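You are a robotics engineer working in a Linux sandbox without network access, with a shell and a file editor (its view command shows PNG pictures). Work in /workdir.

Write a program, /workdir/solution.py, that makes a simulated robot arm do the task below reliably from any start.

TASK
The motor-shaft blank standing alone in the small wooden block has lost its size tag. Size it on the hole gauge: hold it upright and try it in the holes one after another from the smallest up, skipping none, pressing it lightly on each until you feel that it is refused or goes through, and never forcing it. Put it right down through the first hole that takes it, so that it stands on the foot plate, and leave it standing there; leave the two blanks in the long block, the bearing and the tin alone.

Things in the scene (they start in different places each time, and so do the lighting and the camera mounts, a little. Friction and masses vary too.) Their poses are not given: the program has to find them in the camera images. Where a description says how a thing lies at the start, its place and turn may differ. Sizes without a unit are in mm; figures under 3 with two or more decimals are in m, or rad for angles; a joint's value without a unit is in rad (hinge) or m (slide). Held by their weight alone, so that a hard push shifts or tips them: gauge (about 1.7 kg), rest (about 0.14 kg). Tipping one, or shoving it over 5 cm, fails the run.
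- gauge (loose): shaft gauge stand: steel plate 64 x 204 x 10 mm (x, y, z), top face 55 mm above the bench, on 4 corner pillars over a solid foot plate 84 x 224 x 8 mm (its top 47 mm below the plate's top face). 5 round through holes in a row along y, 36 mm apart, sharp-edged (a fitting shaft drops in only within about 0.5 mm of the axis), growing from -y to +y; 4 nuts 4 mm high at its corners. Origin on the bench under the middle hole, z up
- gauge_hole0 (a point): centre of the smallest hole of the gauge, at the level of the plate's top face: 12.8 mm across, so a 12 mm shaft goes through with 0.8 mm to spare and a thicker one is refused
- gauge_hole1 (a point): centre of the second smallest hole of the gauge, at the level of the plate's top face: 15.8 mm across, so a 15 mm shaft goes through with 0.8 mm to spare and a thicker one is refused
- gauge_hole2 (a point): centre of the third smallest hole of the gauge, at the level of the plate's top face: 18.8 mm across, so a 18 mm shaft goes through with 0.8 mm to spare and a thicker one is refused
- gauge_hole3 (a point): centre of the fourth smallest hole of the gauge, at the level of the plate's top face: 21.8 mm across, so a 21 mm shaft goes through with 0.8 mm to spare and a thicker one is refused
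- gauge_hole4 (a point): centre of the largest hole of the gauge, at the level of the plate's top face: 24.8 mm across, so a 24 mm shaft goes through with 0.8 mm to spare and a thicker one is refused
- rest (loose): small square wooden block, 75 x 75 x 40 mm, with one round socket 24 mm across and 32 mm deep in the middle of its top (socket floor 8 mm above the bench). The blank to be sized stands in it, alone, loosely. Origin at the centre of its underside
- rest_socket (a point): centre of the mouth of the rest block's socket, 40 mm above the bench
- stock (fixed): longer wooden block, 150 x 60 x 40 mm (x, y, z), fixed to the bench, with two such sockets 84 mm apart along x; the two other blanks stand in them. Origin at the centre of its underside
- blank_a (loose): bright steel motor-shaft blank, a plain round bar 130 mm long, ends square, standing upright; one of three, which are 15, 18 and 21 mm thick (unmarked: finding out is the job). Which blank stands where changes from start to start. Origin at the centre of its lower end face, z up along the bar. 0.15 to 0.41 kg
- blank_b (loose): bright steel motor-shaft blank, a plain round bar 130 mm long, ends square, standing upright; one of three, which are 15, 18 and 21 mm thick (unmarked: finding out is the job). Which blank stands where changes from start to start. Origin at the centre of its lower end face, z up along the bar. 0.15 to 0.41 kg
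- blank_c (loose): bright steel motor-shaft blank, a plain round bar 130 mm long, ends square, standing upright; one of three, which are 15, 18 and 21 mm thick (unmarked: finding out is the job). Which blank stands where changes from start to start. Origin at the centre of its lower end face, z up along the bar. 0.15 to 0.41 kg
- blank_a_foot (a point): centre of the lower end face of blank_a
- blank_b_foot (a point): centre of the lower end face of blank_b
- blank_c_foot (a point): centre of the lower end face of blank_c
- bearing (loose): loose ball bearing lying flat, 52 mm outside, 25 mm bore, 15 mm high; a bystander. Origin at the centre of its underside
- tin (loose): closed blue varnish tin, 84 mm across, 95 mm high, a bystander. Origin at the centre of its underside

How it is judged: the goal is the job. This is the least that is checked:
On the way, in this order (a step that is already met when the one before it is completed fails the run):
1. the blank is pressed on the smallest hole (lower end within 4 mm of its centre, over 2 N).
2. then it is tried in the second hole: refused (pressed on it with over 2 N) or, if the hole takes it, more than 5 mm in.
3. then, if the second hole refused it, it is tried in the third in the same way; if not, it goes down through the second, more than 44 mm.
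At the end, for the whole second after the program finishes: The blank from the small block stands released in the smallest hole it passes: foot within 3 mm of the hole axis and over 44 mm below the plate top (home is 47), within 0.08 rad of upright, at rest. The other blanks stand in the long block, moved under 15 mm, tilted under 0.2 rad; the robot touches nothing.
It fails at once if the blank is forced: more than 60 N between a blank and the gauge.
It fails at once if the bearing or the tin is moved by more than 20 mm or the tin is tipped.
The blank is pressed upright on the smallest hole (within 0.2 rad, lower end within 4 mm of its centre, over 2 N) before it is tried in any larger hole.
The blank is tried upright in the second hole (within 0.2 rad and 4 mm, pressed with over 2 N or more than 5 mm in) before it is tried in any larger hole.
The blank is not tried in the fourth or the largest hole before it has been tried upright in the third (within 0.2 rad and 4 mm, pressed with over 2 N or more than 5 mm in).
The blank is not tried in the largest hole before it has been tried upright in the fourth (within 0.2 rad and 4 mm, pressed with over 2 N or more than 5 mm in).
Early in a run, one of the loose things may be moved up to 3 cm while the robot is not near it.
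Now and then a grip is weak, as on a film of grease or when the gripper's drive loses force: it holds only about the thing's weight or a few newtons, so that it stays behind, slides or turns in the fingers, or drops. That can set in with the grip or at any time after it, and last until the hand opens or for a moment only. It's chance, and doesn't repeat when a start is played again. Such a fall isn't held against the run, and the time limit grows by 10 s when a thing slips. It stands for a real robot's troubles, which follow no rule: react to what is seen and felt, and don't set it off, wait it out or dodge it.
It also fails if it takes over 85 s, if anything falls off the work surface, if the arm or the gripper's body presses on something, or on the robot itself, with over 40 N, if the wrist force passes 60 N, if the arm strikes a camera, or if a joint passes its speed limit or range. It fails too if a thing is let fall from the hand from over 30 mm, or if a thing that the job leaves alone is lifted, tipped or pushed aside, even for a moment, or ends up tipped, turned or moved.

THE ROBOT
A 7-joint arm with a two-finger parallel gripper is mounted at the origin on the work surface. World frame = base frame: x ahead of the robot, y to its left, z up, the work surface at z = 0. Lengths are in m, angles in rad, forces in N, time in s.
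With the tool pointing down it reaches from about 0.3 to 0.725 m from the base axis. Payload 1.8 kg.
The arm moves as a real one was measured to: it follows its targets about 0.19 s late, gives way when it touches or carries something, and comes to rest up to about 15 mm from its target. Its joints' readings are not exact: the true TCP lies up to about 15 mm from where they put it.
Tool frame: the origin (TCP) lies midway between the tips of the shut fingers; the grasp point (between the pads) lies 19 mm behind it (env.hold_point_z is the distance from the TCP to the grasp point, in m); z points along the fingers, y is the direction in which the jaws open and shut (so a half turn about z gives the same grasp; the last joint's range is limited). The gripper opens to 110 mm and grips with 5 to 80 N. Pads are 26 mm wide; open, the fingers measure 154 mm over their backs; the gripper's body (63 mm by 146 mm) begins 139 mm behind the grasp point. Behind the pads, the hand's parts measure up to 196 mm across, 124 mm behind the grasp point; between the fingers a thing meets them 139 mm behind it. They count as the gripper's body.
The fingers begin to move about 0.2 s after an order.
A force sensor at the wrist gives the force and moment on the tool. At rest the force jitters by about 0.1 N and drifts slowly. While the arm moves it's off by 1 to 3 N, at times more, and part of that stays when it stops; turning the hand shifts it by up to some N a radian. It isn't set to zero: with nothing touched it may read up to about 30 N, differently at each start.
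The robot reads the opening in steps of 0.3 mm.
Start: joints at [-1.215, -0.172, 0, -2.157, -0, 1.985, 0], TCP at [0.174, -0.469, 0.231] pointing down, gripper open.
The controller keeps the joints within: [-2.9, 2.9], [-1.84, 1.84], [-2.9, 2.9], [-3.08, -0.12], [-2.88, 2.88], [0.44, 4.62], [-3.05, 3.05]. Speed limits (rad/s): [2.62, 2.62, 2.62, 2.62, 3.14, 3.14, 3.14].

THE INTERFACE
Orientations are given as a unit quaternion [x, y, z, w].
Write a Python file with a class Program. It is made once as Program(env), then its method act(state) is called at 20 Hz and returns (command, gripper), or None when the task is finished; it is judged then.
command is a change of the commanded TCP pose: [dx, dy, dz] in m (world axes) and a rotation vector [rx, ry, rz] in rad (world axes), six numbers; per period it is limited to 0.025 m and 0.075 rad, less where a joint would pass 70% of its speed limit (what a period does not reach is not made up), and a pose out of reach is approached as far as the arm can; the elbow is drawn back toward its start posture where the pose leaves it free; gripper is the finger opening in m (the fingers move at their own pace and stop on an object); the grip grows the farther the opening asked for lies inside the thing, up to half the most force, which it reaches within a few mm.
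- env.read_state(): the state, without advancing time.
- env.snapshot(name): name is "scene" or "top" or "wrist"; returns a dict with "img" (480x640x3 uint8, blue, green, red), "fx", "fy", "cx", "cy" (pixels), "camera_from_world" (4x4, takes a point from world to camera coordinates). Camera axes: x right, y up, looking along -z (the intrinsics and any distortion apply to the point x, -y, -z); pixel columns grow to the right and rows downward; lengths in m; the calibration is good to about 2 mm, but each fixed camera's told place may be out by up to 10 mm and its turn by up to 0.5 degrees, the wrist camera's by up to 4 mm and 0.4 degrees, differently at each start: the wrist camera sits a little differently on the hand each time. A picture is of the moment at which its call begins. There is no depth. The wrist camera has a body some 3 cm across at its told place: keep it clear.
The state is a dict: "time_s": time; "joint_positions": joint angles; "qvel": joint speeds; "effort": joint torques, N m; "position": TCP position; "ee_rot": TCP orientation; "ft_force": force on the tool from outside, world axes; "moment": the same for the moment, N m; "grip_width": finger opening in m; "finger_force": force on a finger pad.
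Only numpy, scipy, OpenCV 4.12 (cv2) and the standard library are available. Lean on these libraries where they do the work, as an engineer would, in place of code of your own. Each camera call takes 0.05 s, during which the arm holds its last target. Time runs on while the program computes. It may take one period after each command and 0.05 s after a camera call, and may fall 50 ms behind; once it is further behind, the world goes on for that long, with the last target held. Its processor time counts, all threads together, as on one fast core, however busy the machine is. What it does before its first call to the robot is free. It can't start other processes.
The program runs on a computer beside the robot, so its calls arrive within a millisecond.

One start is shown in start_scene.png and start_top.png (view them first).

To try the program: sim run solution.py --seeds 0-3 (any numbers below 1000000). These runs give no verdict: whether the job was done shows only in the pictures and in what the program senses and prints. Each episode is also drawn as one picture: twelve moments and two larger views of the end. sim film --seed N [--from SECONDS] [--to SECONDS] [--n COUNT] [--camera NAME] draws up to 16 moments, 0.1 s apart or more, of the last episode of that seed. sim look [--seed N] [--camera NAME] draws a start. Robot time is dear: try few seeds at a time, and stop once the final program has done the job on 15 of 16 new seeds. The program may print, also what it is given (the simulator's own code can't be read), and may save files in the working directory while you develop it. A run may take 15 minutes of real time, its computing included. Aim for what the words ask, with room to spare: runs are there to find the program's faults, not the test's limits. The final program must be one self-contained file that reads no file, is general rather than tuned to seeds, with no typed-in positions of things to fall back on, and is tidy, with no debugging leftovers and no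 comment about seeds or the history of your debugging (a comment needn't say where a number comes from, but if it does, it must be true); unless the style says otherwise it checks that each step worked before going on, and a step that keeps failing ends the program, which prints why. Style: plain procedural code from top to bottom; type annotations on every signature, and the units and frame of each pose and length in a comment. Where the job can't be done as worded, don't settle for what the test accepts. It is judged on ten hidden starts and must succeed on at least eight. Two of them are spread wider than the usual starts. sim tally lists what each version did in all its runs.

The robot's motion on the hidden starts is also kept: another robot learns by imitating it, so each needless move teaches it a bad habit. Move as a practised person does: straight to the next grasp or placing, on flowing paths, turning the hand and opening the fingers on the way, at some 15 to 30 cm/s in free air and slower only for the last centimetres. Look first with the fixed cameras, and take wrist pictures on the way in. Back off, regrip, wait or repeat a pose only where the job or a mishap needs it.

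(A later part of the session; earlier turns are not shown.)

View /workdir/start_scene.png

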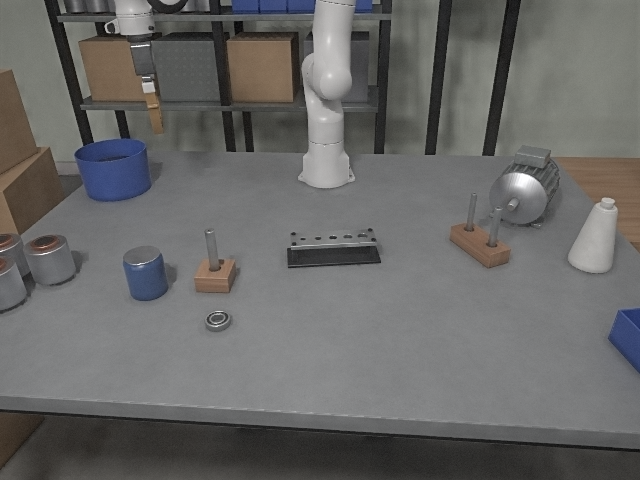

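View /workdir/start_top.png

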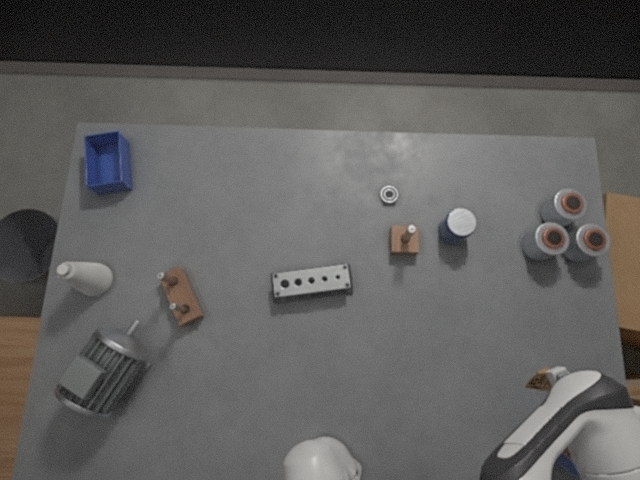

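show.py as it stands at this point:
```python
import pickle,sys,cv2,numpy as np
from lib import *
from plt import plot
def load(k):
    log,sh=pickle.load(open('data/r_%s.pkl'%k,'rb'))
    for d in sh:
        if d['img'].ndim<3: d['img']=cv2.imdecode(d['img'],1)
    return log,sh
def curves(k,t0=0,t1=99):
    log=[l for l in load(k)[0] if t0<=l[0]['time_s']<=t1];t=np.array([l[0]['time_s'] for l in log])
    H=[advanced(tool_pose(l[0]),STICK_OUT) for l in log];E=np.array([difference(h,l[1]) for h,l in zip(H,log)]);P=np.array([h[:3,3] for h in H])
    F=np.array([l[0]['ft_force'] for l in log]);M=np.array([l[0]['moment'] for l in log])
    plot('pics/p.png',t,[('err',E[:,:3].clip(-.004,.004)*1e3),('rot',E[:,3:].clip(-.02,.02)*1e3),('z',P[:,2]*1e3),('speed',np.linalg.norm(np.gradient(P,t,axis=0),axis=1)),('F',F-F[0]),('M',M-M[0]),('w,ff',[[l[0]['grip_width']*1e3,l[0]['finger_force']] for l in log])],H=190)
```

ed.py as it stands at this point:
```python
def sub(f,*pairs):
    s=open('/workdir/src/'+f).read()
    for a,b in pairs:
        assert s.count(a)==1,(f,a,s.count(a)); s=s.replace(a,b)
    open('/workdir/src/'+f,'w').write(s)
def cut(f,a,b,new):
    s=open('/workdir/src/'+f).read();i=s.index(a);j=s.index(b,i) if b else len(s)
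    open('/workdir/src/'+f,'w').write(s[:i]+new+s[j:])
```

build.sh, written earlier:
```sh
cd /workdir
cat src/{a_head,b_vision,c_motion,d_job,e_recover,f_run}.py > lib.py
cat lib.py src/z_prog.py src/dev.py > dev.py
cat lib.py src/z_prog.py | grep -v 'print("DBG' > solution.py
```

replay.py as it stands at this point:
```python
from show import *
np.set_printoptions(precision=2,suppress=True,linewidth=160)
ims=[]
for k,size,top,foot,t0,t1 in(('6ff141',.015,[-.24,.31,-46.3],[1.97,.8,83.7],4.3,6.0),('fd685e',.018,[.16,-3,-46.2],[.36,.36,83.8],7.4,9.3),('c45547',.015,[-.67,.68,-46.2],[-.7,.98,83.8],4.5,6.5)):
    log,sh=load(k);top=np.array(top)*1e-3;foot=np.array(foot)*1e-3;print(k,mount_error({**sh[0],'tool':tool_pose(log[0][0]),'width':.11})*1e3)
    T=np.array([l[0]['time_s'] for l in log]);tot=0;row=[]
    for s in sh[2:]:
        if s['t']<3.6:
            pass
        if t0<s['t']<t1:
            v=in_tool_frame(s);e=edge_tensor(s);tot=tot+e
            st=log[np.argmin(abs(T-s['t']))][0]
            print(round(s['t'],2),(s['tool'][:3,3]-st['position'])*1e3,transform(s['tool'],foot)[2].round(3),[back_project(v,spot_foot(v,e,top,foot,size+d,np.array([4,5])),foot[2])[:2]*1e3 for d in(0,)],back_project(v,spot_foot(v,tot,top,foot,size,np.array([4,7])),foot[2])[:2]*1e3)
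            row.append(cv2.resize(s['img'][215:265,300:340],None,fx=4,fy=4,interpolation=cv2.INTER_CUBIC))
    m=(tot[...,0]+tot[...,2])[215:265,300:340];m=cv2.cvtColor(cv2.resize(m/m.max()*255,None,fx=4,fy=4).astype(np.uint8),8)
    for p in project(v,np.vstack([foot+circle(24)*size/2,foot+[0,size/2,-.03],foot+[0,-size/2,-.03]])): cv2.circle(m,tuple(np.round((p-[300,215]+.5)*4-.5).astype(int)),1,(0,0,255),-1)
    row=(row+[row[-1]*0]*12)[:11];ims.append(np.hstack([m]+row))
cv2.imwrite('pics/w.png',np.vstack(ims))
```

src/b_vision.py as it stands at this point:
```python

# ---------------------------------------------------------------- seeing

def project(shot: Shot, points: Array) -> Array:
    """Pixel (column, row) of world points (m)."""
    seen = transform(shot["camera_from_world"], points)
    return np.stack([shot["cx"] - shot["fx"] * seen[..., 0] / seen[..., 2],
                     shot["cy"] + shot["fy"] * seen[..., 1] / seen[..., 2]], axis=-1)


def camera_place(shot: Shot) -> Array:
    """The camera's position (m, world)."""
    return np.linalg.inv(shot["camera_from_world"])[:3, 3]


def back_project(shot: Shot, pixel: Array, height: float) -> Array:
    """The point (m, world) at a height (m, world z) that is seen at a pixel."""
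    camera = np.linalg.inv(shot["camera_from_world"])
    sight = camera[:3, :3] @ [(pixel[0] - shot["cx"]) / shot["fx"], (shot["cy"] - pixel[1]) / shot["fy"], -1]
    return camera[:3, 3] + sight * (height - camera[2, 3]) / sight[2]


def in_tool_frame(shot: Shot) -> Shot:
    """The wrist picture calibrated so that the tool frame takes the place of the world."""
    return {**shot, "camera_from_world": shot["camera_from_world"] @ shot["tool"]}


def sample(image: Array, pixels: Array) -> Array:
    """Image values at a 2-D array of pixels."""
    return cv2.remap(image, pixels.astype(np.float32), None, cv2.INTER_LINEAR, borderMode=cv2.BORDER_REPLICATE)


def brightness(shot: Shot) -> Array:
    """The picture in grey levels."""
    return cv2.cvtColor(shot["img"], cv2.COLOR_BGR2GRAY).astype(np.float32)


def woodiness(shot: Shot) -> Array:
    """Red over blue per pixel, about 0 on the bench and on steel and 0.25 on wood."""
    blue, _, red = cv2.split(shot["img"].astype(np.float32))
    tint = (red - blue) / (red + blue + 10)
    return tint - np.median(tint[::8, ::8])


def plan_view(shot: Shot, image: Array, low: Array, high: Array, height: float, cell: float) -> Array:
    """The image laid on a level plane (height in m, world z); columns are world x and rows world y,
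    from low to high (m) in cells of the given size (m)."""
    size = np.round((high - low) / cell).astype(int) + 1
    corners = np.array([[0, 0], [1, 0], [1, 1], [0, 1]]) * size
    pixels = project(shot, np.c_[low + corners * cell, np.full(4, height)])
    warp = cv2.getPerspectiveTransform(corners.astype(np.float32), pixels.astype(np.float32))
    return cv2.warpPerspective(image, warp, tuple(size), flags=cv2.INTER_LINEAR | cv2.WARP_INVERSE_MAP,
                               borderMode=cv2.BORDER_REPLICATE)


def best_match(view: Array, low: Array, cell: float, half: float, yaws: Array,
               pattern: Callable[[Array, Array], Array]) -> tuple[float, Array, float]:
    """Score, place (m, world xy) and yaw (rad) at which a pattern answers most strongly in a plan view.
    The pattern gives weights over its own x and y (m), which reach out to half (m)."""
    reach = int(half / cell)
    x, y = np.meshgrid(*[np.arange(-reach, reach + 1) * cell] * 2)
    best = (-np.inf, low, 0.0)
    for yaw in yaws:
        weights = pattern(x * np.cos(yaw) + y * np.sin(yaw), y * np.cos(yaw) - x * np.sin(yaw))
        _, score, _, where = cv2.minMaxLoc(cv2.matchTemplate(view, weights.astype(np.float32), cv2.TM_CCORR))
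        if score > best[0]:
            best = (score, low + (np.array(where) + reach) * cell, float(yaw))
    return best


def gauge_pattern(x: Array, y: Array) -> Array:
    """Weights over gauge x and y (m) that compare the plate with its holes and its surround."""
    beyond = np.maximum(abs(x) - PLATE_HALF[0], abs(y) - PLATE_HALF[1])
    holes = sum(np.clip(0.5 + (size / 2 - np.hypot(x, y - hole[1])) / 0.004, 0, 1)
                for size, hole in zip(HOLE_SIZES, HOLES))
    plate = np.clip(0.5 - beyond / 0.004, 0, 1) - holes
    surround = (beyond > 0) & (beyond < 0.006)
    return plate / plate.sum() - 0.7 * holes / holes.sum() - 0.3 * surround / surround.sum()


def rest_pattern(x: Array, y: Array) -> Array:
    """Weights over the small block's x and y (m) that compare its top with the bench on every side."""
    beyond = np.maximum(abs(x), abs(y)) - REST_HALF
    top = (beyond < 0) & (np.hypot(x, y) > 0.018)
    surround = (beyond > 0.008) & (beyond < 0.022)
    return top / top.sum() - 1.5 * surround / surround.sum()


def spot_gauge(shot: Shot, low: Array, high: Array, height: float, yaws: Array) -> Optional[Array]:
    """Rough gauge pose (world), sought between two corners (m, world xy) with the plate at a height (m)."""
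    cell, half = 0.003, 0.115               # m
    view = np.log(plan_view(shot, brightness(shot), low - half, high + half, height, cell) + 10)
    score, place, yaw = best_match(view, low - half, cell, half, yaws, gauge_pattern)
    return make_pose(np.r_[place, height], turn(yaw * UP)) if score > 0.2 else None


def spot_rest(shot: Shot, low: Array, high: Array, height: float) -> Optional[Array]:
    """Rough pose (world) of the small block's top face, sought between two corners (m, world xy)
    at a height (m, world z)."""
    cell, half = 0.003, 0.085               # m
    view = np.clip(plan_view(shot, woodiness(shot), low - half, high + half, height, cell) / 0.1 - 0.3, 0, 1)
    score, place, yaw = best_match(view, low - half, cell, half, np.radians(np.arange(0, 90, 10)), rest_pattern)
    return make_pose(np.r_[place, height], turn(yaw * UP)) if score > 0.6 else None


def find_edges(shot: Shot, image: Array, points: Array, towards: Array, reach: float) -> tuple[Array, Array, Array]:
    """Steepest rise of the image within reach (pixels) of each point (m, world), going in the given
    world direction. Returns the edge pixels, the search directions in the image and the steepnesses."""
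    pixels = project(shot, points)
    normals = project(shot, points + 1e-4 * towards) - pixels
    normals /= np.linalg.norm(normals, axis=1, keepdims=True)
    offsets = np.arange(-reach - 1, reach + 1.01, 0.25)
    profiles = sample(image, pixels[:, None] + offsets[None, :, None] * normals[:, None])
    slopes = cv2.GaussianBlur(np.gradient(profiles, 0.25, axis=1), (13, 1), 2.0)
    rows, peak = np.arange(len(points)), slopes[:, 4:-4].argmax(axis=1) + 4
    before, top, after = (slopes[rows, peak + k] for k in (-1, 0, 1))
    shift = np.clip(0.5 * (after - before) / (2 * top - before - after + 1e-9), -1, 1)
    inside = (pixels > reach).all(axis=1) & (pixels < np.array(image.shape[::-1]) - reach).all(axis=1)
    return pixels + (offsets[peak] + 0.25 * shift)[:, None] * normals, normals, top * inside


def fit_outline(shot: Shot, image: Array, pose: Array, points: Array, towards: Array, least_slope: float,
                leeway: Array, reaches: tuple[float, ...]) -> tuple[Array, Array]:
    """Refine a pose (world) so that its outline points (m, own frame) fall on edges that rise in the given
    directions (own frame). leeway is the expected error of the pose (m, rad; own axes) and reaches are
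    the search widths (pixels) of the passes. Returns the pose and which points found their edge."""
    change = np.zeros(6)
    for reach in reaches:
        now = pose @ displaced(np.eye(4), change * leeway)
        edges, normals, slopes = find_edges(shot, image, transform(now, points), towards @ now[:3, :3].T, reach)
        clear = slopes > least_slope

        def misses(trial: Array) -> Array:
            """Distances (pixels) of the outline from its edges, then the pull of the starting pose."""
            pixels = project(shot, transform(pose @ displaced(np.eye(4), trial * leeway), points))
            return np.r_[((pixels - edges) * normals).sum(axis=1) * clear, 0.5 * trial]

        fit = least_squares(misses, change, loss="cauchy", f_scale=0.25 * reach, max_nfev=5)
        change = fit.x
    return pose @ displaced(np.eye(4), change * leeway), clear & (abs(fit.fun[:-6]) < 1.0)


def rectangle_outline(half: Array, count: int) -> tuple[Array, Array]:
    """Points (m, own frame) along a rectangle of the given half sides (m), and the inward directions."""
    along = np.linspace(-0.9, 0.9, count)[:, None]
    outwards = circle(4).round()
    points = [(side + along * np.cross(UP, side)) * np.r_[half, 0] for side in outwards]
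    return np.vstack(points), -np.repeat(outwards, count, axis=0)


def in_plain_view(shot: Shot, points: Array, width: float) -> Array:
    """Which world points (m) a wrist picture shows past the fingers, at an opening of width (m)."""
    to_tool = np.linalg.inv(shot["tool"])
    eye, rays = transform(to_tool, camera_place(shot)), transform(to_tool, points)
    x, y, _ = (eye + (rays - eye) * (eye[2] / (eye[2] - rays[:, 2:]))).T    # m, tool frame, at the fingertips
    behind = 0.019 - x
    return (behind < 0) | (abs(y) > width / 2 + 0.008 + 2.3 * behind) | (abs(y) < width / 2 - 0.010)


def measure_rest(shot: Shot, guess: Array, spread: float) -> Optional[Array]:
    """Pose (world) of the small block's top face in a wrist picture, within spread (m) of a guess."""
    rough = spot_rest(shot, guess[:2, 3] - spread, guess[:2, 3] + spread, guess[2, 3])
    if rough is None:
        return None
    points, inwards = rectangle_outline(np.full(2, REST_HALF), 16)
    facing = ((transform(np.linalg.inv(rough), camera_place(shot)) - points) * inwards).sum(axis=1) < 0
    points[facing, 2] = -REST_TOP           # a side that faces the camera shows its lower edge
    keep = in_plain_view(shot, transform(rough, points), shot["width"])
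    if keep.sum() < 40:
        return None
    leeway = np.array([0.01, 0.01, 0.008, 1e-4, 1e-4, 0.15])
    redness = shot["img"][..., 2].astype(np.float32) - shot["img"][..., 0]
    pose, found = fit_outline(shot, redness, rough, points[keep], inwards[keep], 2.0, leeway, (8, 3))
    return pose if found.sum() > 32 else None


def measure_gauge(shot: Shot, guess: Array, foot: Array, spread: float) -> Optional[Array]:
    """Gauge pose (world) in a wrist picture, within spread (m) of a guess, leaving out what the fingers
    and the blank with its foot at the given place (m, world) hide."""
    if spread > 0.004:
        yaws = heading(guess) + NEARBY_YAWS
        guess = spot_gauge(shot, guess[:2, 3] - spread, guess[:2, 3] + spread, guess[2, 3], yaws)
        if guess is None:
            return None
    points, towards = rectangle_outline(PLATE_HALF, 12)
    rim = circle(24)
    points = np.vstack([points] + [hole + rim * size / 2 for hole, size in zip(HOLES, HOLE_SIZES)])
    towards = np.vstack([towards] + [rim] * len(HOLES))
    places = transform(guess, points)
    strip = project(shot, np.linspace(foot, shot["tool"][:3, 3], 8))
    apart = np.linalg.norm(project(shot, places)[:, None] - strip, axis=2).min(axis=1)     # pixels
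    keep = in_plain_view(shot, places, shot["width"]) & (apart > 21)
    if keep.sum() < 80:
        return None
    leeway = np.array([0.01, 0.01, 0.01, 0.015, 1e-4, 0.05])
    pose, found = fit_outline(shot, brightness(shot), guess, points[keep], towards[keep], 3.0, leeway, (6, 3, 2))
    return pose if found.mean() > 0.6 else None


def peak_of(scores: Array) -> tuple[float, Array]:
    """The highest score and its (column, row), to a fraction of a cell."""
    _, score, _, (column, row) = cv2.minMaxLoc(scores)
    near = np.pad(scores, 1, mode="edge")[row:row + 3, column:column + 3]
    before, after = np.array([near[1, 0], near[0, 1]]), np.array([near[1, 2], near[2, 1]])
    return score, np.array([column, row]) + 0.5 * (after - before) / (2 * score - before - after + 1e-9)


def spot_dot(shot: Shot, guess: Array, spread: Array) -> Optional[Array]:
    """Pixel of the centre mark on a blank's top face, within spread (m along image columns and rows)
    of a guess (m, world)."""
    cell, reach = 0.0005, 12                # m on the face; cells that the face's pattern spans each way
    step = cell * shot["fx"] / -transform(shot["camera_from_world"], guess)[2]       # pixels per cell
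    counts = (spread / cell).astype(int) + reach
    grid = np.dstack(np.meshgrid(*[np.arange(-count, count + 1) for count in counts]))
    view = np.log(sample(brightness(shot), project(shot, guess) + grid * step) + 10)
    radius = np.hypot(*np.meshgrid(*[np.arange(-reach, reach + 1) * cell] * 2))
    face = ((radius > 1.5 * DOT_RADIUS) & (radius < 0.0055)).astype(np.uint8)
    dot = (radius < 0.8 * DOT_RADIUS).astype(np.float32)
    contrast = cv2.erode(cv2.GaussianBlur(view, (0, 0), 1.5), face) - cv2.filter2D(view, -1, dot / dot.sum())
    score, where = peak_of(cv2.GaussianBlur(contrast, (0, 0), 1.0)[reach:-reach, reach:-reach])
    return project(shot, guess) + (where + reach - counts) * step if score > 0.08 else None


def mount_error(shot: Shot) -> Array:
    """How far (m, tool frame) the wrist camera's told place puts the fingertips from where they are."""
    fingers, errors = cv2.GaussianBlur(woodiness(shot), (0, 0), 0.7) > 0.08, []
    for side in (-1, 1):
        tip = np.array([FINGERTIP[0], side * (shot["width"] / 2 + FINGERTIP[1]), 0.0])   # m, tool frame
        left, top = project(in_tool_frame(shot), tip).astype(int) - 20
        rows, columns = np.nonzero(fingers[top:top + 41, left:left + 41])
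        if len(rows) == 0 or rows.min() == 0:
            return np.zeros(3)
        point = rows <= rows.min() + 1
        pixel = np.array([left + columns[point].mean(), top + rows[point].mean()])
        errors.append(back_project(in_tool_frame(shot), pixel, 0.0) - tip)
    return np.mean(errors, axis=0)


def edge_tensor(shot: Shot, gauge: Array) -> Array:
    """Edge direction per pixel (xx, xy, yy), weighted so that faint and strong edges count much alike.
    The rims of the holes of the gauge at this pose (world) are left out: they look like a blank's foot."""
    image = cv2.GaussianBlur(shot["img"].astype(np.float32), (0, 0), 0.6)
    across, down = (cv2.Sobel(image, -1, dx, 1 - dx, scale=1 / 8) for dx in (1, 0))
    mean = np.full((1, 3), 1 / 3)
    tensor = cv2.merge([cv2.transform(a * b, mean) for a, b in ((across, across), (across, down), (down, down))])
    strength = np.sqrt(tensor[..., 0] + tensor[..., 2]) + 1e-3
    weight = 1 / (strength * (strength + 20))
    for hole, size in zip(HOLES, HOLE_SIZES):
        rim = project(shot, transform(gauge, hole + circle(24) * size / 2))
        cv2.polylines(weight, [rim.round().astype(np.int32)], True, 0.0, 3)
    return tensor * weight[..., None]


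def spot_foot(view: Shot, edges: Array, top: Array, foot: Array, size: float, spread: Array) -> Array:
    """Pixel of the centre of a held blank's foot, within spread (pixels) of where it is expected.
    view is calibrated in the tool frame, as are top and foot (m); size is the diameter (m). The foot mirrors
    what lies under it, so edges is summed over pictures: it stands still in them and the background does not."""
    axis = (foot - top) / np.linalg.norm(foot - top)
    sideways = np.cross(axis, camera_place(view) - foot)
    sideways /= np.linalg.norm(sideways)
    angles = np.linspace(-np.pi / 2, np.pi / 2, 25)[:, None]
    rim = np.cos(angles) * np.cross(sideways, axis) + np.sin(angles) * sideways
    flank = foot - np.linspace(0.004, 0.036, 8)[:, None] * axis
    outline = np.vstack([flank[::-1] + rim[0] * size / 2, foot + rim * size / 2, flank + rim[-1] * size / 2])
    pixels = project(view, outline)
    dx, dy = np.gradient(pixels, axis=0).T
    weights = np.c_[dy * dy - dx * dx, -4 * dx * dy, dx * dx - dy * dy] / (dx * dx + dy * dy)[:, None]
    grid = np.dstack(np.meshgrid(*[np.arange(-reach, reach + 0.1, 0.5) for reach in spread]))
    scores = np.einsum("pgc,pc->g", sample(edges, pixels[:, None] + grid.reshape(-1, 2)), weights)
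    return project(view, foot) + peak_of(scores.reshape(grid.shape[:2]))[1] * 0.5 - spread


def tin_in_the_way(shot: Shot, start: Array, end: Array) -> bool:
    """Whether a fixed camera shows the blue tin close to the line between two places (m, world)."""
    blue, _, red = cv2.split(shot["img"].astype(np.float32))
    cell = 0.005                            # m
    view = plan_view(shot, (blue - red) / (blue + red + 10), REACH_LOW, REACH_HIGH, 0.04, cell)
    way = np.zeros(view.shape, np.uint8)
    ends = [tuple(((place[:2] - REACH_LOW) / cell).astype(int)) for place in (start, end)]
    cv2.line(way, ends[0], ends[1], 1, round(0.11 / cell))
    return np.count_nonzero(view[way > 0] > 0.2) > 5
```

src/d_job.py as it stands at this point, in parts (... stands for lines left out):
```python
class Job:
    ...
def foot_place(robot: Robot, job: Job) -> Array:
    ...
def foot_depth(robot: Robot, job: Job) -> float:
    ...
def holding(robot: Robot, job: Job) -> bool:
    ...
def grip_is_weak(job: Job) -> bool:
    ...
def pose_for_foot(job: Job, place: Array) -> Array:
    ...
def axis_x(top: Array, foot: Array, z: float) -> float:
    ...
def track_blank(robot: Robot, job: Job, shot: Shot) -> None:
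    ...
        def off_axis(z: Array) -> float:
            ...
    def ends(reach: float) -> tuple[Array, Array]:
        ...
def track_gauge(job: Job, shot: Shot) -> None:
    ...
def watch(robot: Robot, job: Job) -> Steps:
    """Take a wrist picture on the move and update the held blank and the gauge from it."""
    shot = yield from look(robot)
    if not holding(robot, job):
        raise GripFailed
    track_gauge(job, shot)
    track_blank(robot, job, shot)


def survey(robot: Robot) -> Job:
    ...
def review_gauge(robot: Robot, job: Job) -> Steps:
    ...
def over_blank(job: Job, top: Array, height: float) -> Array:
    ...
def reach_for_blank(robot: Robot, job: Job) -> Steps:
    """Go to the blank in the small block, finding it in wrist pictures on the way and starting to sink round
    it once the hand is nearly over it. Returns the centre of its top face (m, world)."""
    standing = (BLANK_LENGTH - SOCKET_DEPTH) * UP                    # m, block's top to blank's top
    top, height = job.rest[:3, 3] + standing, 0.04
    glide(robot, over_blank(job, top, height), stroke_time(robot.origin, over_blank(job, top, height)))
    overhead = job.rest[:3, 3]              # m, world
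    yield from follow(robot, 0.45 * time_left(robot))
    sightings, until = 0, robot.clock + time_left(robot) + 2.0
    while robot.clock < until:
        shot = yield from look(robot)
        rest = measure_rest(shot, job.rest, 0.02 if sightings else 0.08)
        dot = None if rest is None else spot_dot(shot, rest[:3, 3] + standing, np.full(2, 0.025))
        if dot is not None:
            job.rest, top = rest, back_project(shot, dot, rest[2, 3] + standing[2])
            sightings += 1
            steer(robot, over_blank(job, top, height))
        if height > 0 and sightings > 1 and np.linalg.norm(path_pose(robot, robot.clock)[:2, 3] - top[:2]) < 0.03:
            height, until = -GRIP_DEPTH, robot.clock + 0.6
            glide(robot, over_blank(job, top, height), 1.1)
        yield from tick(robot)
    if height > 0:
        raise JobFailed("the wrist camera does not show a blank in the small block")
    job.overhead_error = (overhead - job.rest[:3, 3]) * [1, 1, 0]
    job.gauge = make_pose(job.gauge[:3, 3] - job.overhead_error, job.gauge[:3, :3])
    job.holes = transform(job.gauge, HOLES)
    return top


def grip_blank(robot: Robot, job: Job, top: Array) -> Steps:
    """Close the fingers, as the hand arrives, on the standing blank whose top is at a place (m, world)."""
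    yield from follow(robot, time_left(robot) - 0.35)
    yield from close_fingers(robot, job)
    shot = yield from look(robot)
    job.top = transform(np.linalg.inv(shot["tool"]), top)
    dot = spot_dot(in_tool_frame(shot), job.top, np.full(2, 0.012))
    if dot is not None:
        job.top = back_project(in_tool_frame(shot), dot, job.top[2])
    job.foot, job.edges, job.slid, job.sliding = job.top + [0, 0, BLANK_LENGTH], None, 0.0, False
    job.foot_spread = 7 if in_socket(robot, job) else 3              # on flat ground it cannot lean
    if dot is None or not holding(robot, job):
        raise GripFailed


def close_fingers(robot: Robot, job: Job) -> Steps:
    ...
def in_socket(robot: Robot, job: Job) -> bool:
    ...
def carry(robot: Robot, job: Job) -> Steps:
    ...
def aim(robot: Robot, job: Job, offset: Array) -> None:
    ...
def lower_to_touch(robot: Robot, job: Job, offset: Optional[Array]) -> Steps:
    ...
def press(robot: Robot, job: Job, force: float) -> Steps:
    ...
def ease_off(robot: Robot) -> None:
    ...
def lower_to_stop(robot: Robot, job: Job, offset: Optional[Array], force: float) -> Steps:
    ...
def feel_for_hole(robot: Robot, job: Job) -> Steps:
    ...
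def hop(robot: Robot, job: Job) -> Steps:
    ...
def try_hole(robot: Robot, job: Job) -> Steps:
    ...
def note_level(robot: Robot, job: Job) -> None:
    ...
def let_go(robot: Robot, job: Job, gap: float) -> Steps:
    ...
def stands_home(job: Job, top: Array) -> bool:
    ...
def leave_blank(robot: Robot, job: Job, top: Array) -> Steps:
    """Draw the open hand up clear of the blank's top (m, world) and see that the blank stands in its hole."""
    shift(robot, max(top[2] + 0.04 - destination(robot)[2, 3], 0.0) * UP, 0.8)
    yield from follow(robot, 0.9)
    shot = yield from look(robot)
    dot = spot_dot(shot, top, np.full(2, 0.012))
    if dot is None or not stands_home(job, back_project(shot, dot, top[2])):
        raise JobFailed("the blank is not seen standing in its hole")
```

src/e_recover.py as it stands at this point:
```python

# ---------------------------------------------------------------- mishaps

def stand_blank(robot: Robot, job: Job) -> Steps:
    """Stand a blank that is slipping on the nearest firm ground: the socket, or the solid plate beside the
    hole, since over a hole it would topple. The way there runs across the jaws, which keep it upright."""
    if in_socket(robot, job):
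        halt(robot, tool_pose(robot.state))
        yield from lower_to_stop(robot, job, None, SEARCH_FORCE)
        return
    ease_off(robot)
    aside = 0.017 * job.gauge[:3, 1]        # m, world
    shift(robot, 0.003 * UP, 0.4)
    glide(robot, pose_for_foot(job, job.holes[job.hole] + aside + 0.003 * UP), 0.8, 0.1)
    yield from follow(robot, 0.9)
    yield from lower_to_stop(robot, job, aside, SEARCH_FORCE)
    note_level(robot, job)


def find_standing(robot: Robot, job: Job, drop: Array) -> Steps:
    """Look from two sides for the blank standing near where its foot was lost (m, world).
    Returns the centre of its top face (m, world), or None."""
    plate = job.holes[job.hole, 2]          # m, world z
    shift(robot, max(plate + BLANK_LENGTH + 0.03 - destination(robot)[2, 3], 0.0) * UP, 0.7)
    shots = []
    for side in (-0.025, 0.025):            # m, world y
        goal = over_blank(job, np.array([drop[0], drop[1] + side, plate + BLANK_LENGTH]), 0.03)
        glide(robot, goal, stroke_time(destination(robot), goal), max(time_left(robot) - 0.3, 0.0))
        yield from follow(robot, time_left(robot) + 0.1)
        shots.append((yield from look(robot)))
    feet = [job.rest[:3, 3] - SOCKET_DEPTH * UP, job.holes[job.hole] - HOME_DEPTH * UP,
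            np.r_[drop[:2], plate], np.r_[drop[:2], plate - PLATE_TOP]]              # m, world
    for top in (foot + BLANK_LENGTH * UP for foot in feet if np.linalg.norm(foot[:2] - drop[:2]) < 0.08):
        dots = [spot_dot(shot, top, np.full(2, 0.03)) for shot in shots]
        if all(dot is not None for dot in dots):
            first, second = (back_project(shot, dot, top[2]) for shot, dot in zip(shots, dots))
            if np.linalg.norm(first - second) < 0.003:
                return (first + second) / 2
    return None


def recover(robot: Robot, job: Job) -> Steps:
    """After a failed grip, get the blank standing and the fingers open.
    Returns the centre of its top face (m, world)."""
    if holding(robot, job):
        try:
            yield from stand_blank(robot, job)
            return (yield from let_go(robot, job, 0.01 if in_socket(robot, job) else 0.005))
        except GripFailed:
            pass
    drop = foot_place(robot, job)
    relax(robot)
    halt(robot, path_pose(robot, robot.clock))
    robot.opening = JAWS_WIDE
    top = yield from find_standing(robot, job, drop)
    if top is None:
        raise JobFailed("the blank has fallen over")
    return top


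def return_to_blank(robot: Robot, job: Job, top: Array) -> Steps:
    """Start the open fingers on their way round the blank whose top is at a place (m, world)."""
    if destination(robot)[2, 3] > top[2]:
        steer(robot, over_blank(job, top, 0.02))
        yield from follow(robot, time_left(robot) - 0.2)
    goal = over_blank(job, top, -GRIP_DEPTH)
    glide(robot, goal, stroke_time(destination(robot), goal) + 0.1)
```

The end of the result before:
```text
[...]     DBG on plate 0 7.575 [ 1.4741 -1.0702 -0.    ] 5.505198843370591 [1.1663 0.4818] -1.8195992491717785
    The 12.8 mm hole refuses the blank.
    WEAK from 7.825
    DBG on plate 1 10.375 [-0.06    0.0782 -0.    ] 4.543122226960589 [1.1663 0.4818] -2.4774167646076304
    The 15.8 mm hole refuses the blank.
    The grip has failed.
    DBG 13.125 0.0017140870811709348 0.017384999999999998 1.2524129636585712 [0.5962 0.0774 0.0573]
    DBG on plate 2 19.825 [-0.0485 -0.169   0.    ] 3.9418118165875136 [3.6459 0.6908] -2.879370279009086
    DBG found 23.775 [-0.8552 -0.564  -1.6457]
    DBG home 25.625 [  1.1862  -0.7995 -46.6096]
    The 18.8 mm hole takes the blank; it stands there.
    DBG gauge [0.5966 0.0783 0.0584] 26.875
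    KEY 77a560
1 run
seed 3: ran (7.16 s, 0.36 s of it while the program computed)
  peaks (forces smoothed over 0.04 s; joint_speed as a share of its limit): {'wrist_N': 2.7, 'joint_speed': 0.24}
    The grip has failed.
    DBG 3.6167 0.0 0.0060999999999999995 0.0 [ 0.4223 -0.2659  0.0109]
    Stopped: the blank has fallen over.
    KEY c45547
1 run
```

```bash
cd /workdir; python3 - <<'E'
from show import *
log,sh=load('c45547');ss=sh[2:];ims=[];r=make_pose([.397,-.268,.04],np.eye(3))
for s in ss[:12]:
    im=s['img'].copy();q=measure_rest(s,r,.08)
    if q is not None:
        r=q;d=spot_dot(s,r[:3,3]+.098*UP,np.full(2,.025));print(s['t'],r[:3,3],d)
        for p in project(s,transform(r,rectangle_outline(np.full(2,.0375),8)[0])):cv2.circle(im,tuple(p.astype(int)),1,(0,255,0))
        if d is not None:cv2.circle(im,tuple(d.astype(int)),8,(0,0,255))
    ims.append(cv2.putText(im[:360,80:560].copy(),'%.2f'%s['t'],(0,15),0,.5,(0,0,255)))
ims+=[ims[0]*0]*12
cv2.imwrite('pics/w.png',np.vstack([np.hstack(ims[i*4:i*4+4]) for i in range(3)]))
E
```

View /workdir/pics/w.png

```text
1.1167 [ 0.39663271 -0.28034654  0.04185395] None
1.2667 [ 0.39723215 -0.27990737  0.04277286] [ 95.29800587 215.66367494]
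1.4167 [ 0.3978692  -0.27905773  0.04311154] [141.99782528 195.43493841]
1.5667 [ 0.40043488 -0.27421854  0.04285336] [190.03284002 188.31095172]
1.7167 [ 0.3990959  -0.27790708  0.04458614] [237.85367567 194.48977358]
1.8667 [ 0.39922837 -0.27719498  0.04502297] [280.0549475  214.24649698]
2.0167 [ 0.3990066  -0.2764796   0.04395507] [309.96256713 239.9477449 ]
2.1667 [ 0.39871734 -0.27612077  0.0427863 ] [311.47042603 223.29518278]
2.3167 [ 0.39841365 -0.27564467  0.04265491] [310.46471653 228.89097869]
4.6667 [ 0.39713314 -0.27502646  0.04576687] [292.95041606 272.25017648]
5.5167 [ 0.39683715 -0.27756589  0.03634556] [355.80781124 283.68445057]
```

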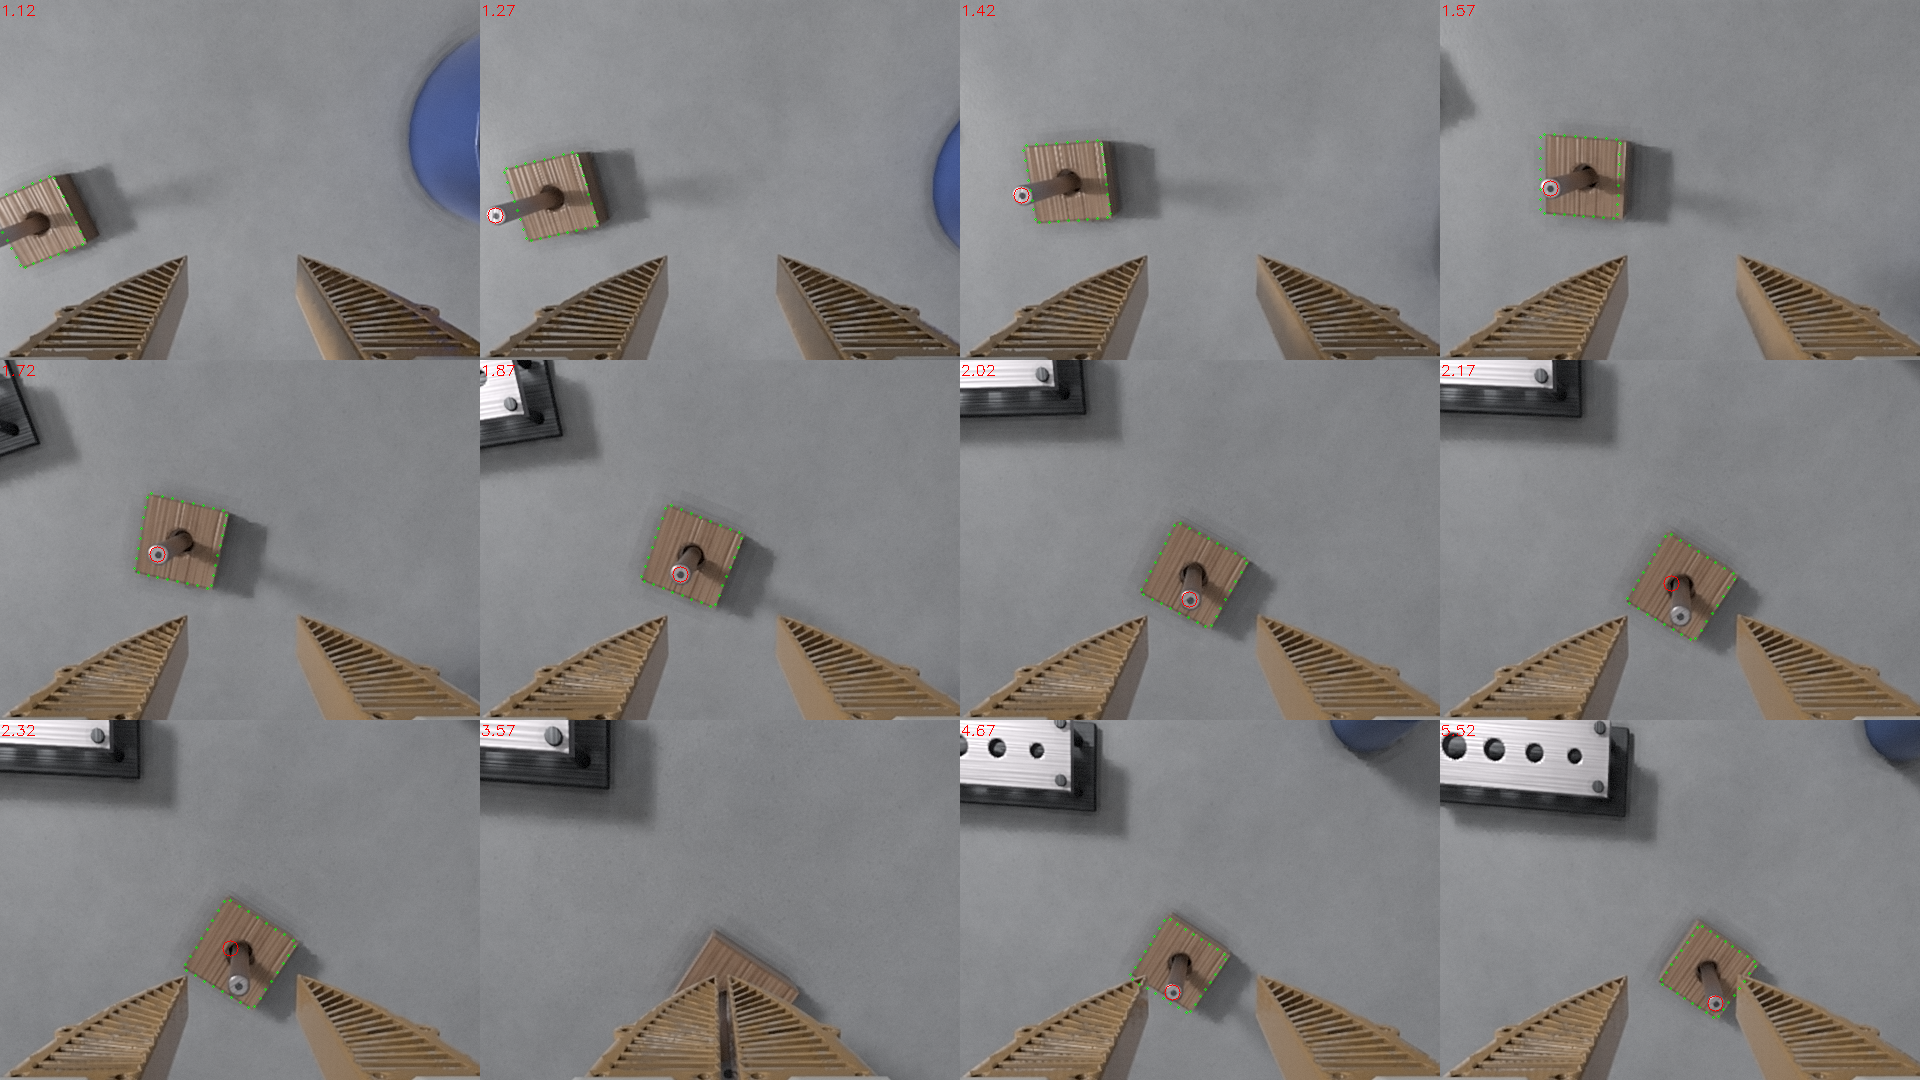

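```bash
cd /workdir; cat > dott.py <<'E'
from show import *
import glob
def maps(shot,guess,spread):
    cell,reach=.0005,12
    step=cell*shot["fx"]/-transform(shot["camera_from_world"],guess)[2]
    counts=(spread/cell).astype(int)+reach
    grid=np.dstack(np.meshgrid(*[np.arange(-c,c+1) for c in counts]))
    v=sample(brightness(shot),project(shot,guess)+grid*step)
    rad=np.hypot(*np.meshgrid(*[np.arange(-reach,reach+1)*cell]*2))
    out=[]
    for view,R in((v,.005),(v,.0058),(np.log(v+10),.005),(np.log(v+10),.0058)):
        t=np.clip((rad-DOT_RADIUS)/.0014+.5,0,1);m=(rad<R).astype(np.float32);n=m.sum();t=(t-(t*m).sum()/n)*m;t=(t/np.linalg.norm(t)).astype(np.float32)
        f=lambda a,k:cv2.matchTemplate(a,k,cv2.TM_CCORR)
        view=view-view.mean();var=f(view*view,m)-f(view,m)**2/n
        out.append(f(view,t)/np.sqrt(var+n*(2. if view.max()>5 else .02)**2))
    return out
res={0:[],1:[]}
for fn in glob.glob('data/r_*.pkl'):
    log,sh=load(fn[7:13]);r=None;top=np.array([0,0,-.046]);row=[]
    for s in sh[2:45]:
        if s['name']!='wrist' or 'tool' not in s: continue
        if s['width']>.06 and s['t']<4:
            r=measure_rest(s,make_pose(np.r_[s['tool'][:2,3],.045],np.eye(3)),.1)
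            if r is None: continue
            g=r[:3,3]+.098*UP;p=project(s,g)
            if not(20<p[0]<620 and 20<p[1]<400):continue
            M=maps(s,g,np.full(2,.04));kind=0
        elif .009<s['width']<.021: M=maps(in_tool_frame(s),top,np.full(2,.04));kind=1
        else: continue
        o=[]
        for m in M:
            c=m[62:99,62:99];_,a,_,w=cv2.minMaxLoc(c);m=m.copy();cv2.circle(m,(w[0]+62,w[1]+62),8,0,-1);o+=[a,m.max()]
        res[kind].append(o)
for k in res:
    a=np.array(res[k]);print(k,len(a));print(np.percentile(a,[0,1,5,50,95,100],axis=0).round(2));print((a[:,::2]-a[:,1::2]).min(0))
E
python3 dott.py
```

```text
0 83
[[0.71 0.55 0.68 0.51 0.73 0.54 0.71 0.52]
 [0.87 0.55 0.83 0.51 0.88 0.55 0.88 0.53]
 [0.93 0.56 0.91 0.52 0.94 0.57 0.92 0.55]
 [0.97 0.62 0.95 0.59 0.97 0.65 0.96 0.63]
 [0.98 0.67 0.98 0.65 0.98 0.72 0.98 0.7 ]
 [0.99 0.76 0.98 0.67 0.99 0.8  0.99 0.75]]
[0.05101597 0.05175996 0.05679351 0.0567354 ]
1 378
[[0.54 0.59 0.49 0.45 0.58 0.62 0.53 0.48]
 [0.55 0.6  0.49 0.48 0.58 0.63 0.54 0.51]
 [0.57 0.62 0.52 0.52 0.61 0.65 0.56 0.56]
 [0.85 0.71 0.79 0.62 0.89 0.74 0.85 0.65]
 [0.93 0.78 0.91 0.76 0.94 0.8  0.93 0.8 ]
 [0.94 0.88 0.92 0.86 0.96 0.9  0.94 0.89]]
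[-0.23274809 -0.32503763 -0.27640545 -0.35831738]
```

```bash
cd /workdir; python3 - <<'E'
s=open('dott.py').read()
s=s.replace("        res[kind].append(o)","        res[kind].append(o);row.append((kind,o[4],o[5],s))")
s=s.replace("for k in res:","""    print(fn,[np.round([min(r[1] for r in row if r[0]==k),np.median([r[1] for r in row if r[0]==k]),max(r[2] for r in row if r[0]==k)],2) for k in(0,1) if any(r[0]==k for r in row)])
    w=min(row,key=lambda r:r[1])[3];W.append(cv2.resize(w['img'][240:340,280:360],None,fx=3,fy=3))
cv2.imwrite('pics/w.png',np.vstack([np.hstack(W[:7]),np.hstack(W[7:14])]))
for k in []:""").replace("res={","W=[];res={")
exec(s)
E
```

View /workdir/pics/w.png

```text
data/r_5415cf.pkl [array([0.97, 0.97, 0.7 ]), array([0.91, 0.93, 0.82])]
data/r_fd685e.pkl [array([0.95, 0.96, 0.68]), array([0.87, 0.91, 0.76])]
data/r_edf011.pkl [array([0.73, 0.94, 0.72]), array([0.77, 0.79, 0.8 ])]
data/r_34e9b8.pkl [array([0.94, 0.97, 0.67]), array([0.85, 0.9 , 0.76])]
data/r_6ff141.pkl [array([0.96, 0.97, 0.71]), array([0.73, 0.82, 0.79])]
data/r_c3f336.pkl [array([0.96, 0.97, 0.69]), array([0.9 , 0.91, 0.73])]
data/r_6176c3.pkl [array([0.96, 0.97, 0.7 ]), array([0.58, 0.62, 0.77])]
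data/r_821265.pkl [array([0.96, 0.97, 0.75]), array([0.91, 0.93, 0.89])]
data/r_11315c.pkl [array([0.97, 0.98, 0.73]), array([0.58, 0.73, 0.88])]
data/r_c5160e.pkl [array([0.93, 0.96, 0.71]), array([0.8 , 0.82, 0.9 ])]
data/r_3abea0.pkl [array([0.96, 0.97, 0.61]), array([0.72, 0.88, 0.83])]
data/r_77a560.pkl [array([0.94, 0.97, 0.69]), array([0.9 , 0.93, 0.87])]
data/r_9e741f.pkl [array([0.96, 0.97, 0.67]), array([0.92, 0.92, 0.84])]
data/r_c45547.pkl [array([0.97, 0.97, 0.8 ])]
```

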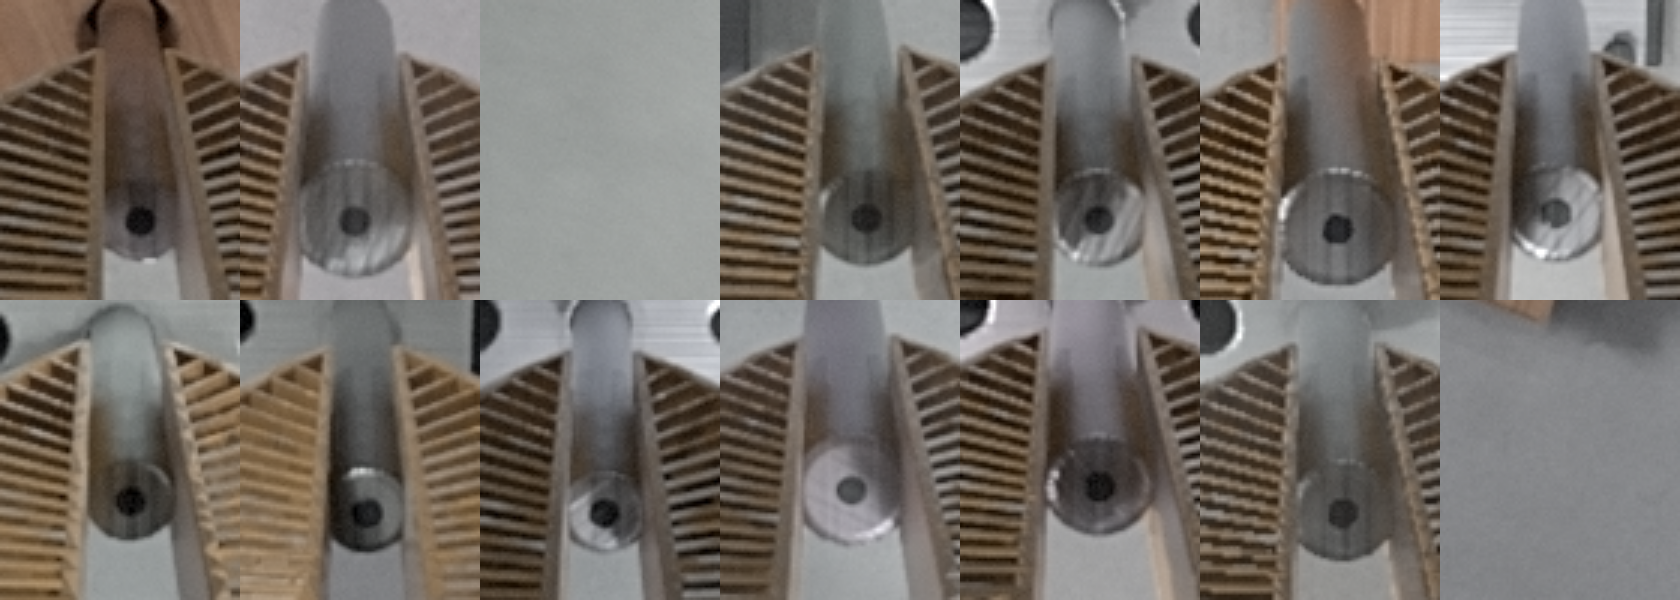

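```bash
cd /workdir; python3 - <<'E'
s=open('dott.py').read()
a=s.index("    for view,R in");b=s.index("    return out")
s=s[:a]+'''    x,y=np.meshgrid(*[np.arange(-reach,reach+1)*cell]*2)
    for c,w in((.01,.0004),(.02,.0004),(.01,.0007),(.04,.0004)):
        L=cv2.GaussianBlur(np.log(v+10),(0,0),1.);gy,gx=np.gradient(L);n=np.hypot(gx,gy)+c
        ring=np.exp(-.5*((rad-DOT_RADIUS)/w)**2);ring=ring/ring.sum()/(rad+1e-9)
        out.append(sum(cv2.matchTemplate(g/n,(k*ring).astype(np.float32),cv2.TM_CCORR) for g,k in((gx,x),(gy,y))))
'''+s[b:]
s=s.replace("20<p[0]<620","40<p[0]<600").replace("M=maps(in_tool_frame(s),top,np.full(2,.04))","M=maps(in_tool_frame(s),top,np.full(2,.04));M=[np.where(abs(np.arange(161)-80)<24,m,0) for m in M]")
exec(s)
E
```

```text
0 83
[[0.75 0.61 0.64 0.54 0.7  0.58 0.5  0.44]
 [0.84 0.62 0.75 0.54 0.81 0.6  0.61 0.44]
 [0.91 0.65 0.84 0.58 0.85 0.61 0.74 0.47]
 [0.93 0.75 0.88 0.7  0.88 0.7  0.79 0.62]
 [0.95 0.82 0.9  0.77 0.9  0.77 0.83 0.71]
 [0.95 0.85 0.91 0.8  0.91 0.8  0.84 0.74]]
[0.0583849  0.04294306 0.04910368 0.02668065]
1 378
[[0.73 0.64 0.68 0.57 0.64 0.57 0.61 0.49]
 [0.76 0.66 0.72 0.58 0.66 0.6  0.64 0.5 ]
 [0.86 0.67 0.82 0.59 0.73 0.63 0.74 0.52]
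 [0.92 0.71 0.88 0.65 0.84 0.67 0.81 0.57]
 [0.95 0.81 0.92 0.77 0.89 0.76 0.86 0.7 ]
 [0.96 0.95 0.92 0.93 0.9  0.91 0.87 0.89]]
[-0.08258039 -0.09702569 -0.17606002 -0.12002128]
```

```bash
cd /workdir; python3 - <<'E'
s=open('dott.py').read()
b=s.index("    return out")
s=s[:b]+'''    x,y=np.meshgrid(*[np.arange(-reach,reach+1)*cell]*2)
    L=cv2.GaussianBlur(np.log(v+10),(0,0),1.);gy,gx=np.gradient(L);n=np.hypot(gx,gy)+.01
    ring=np.exp(-.5*((rad-DOT_RADIUS)/.0004)**2);ring=ring/ring.sum();f=lambda a,k:cv2.matchTemplate(a,k.astype(np.float32),cv2.TM_CCORR)
    S=sum(f(g/n,k*ring/(rad+1e-9)) for g,k in((gx,x),(gy,y)))
    B=np.hypot(f(gx/n,ring),f(gy/n,ring))
    out=[S,(S+out[2])/2,S-B,S-.5*B]
'''+s[b:]
s=s.replace("20<p[0]<620","40<p[0]<600").replace("M=maps(in_tool_frame(s),top,np.full(2,.04))","M=maps(in_tool_frame(s),top,np.full(2,.04));M=[np.where((abs(np.arange(161)-80)<24)&(abs(np.arange(161)-80)<50)[:,None],m,0) for m in M]")
exec(s)
E
```

```text
0 83
[[0.75 0.61 0.74 0.58 0.7  0.52 0.73 0.56]
 [0.84 0.62 0.86 0.58 0.8  0.52 0.82 0.57]
 [0.91 0.65 0.93 0.6  0.86 0.55 0.89 0.58]
 [0.93 0.75 0.95 0.68 0.9  0.65 0.91 0.69]
 [0.95 0.82 0.96 0.76 0.92 0.75 0.93 0.78]
 [0.95 0.85 0.96 0.82 0.93 0.79 0.94 0.82]]
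[0.0583849  0.06489223 0.07021922 0.06430209]
1 378
[[0.73 0.61 0.62 0.52 0.6  0.46 0.63 0.52]
 [0.76 0.62 0.66 0.53 0.65 0.51 0.67 0.54]
 [0.86 0.64 0.72 0.57 0.67 0.54 0.77 0.57]
 [0.92 0.7  0.9  0.63 0.88 0.61 0.9  0.64]
 [0.95 0.74 0.94 0.69 0.92 0.68 0.94 0.7 ]
 [0.96 0.81 0.96 0.72 0.95 0.72 0.95 0.75]]
[ 0.00884771 -0.01260936 -0.00767207 -0.01470035]
```

```bash
cd /workdir; cp lib.py libold.py; python3 - <<'E'
from ed import *
cut('b_vision.py','def spot_dot','def mount_error','''def spot_dot(shot: Shot, guess: Array, spread: Array) -> Optional[Array]:
    """Pixel of the centre mark on a blank's top face, within spread (m along image columns and rows)
    of a guess (m, world): the place round which the picture brightens outwards on all sides."""
    cell, reach = 0.0005, 8                 # m on the face; cells that the mark's rim spans each way
    step = cell * shot["fx"] / -transform(shot["camera_from_world"], guess)[2]       # pixels per cell
    counts = (spread / cell).astype(int) + reach
    grid = np.dstack(np.meshgrid(*[np.arange(-count, count + 1) for count in counts]))
    view = np.log(sample(brightness(shot), project(shot, guess) + grid * step) + 10)
    down, across = np.gradient(cv2.GaussianBlur(view, (0, 0), 1.0))
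    x, y = np.meshgrid(*[np.arange(-reach, reach + 1, dtype=np.float32) * cell] * 2)
    rim = np.exp(-0.5 * ((np.hypot(x, y) - DOT_RADIUS) / 0.0004) ** 2)
    rim /= rim.sum() * (np.hypot(x, y) + 1e-9)
    score, where = peak_of(sum(cv2.matchTemplate(slope / (np.hypot(across, down) + 0.01), rim * axis, cv2.TM_CCORR)
                               for slope, axis in ((across, x), (down, y))))
    return project(shot, guess) + (where + reach - counts) * step if score > 0.76 else None


''')
sub('d_job.py',("np.full(2, 0.025))","np.full(2, 0.012))"),("    if dot is None or not holding(robot, job):","    if not holding(robot, job):"))
sub('e_recover.py',("np.full(2, 0.03)","np.full(2, 0.025)"))
E
bash build.sh; python3 - <<'E'
from show import *
import libold,glob
np.set_printoptions(precision=2,suppress=True,linewidth=160)
for fn in glob.glob('data/r_*.pkl'):
    log,sh=load(fn[7:13]);o=[];top=None;none=0
    for s in sh[2:60]:
        if 'tool' in s and .009<s['width']<.021:
            v=in_tool_frame(s)
            if top is None: top=back_project(v,spot_dot(v,np.array([0,0,-.046]),np.full(2,.012)),-.046)
            a=spot_dot(v,top,np.array([.003,.025]));b=libold.spot_dot(v,top,np.array([.003,.025]))
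            if a is None or b is None: none+=1;print(s['t'],a,b)
            else:o.append(np.r_[a,b])
    if o:o=np.array(o);print(fn,len(o),none,np.ptp(o,axis=0),(o[:,:2]-o[:,2:]).mean(0))
E
```

```text
data/r_5415cf.pkl 34 0 [0.44 0.71 0.61 1.26] [0.04 0.22]
data/r_fd685e.pkl 15 0 [0.13 0.28 0.18 0.42] [0.11 0.29]
data/r_edf011.pkl 46 0 [0.7  0.37 1.32 0.77] [-0.33  0.33]
data/r_34e9b8.pkl 42 0 [0.33 0.29 0.39 0.49] [-0.32  0.38]
data/r_6ff141.pkl 40 0 [0.35 0.54 0.98 0.92] [0.27 0.62]
data/r_c3f336.pkl 14 0 [0.15 0.3  0.13 0.33] [-0.14  0.16]
5.2667 [317.7  310.63] None
5.4167 [317.84 310.6 ] None
5.5667 [318.1  310.44] None
5.7167 None None
5.8667 None None
6.0167 None None
6.1667 [318.06 310.53] None
6.3167 [318.15 310.46] None
6.6167 [318.18 310.54] None
6.8667 [318.12 310.47] None
7.1167 [318.25 310.57] None
7.6167 [318.18 310.69] None
8.6167 None None
9.0167 [318.49 310.51] None
9.2667 [318.4  310.49] None
9.5167 [318.4  310.53] None
9.7667 [318.39 310.52] None
10.0167 [318.4  310.48] None
10.4167 [318.38 310.56] None
11.4167 [318.38 310.55] None
11.8167 [318.38 310.49] None
12.0667 [318.42 310.53] None
12.3167 [318.4  310.52] None
12.5667 [318.42 310.5 ] None
12.8167 [318.5  310.58] None
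13.0667 [318.46 310.59] None
13.3167 [318.34 310.5 ] None
13.5667 [318.38 310.51] None
13.8167 [318.71 310.71] None
14.0667 [318.68 310.64] None
14.6167 [318.65 310.66] None
data/r_6176c3.pkl 14 31 [0.36 0.44 0.79 0.65] [0.5  0.28]
data/r_821265.pkl 32 0 [0.45 1.09 0.61 1.18] [-0.14  0.16]
6.5083 [321.41 310.67] None
6.6583 [321.33 310.68] None
6.9583 [321.3  310.72] None
7.5083 [321.31 310.67] None
8.0083 [321.37 310.68] None
8.6083 [321.36 310.76] None
9.6083 [321.38 310.68] None
10.0083 [321.43 310.65] None
10.2583 [321.45 310.67] None
10.5083 [321.37 310.59] None
10.7583 [321.41 310.64] None
11.0083 [321.28 310.66] None
11.3583 [321.48 310.76] None
11.6083 [321.39 310.7 ] None
11.8583 [321.33 310.67] None
12.1083 [321.41 310.77] None
data/r_11315c.pkl 23 16 [0.4  0.59 3.89 1.27] [ 0.87 -0.24]
data/r_c5160e.pkl 35 0 [0.22 0.32 0.83 1.12] [-0.37 -0.24]
5.2667 [322.91 303.26] None
5.4167 [322.92 303.26] None
5.5667 [323.11 303.18] None
5.7167 [323.22 303.16] None
data/r_3abea0.pkl 46 4 [0.73 0.36 2.13 0.58] [-0.14  0.34]
data/r_77a560.pkl 49 0 [0.63 5.06 0.69 5.08] [0.02 0.2 ]
data/r_9e741f.pkl 40 0 [0.25 0.27 0.31 0.29] [-0.24  0.18]
```

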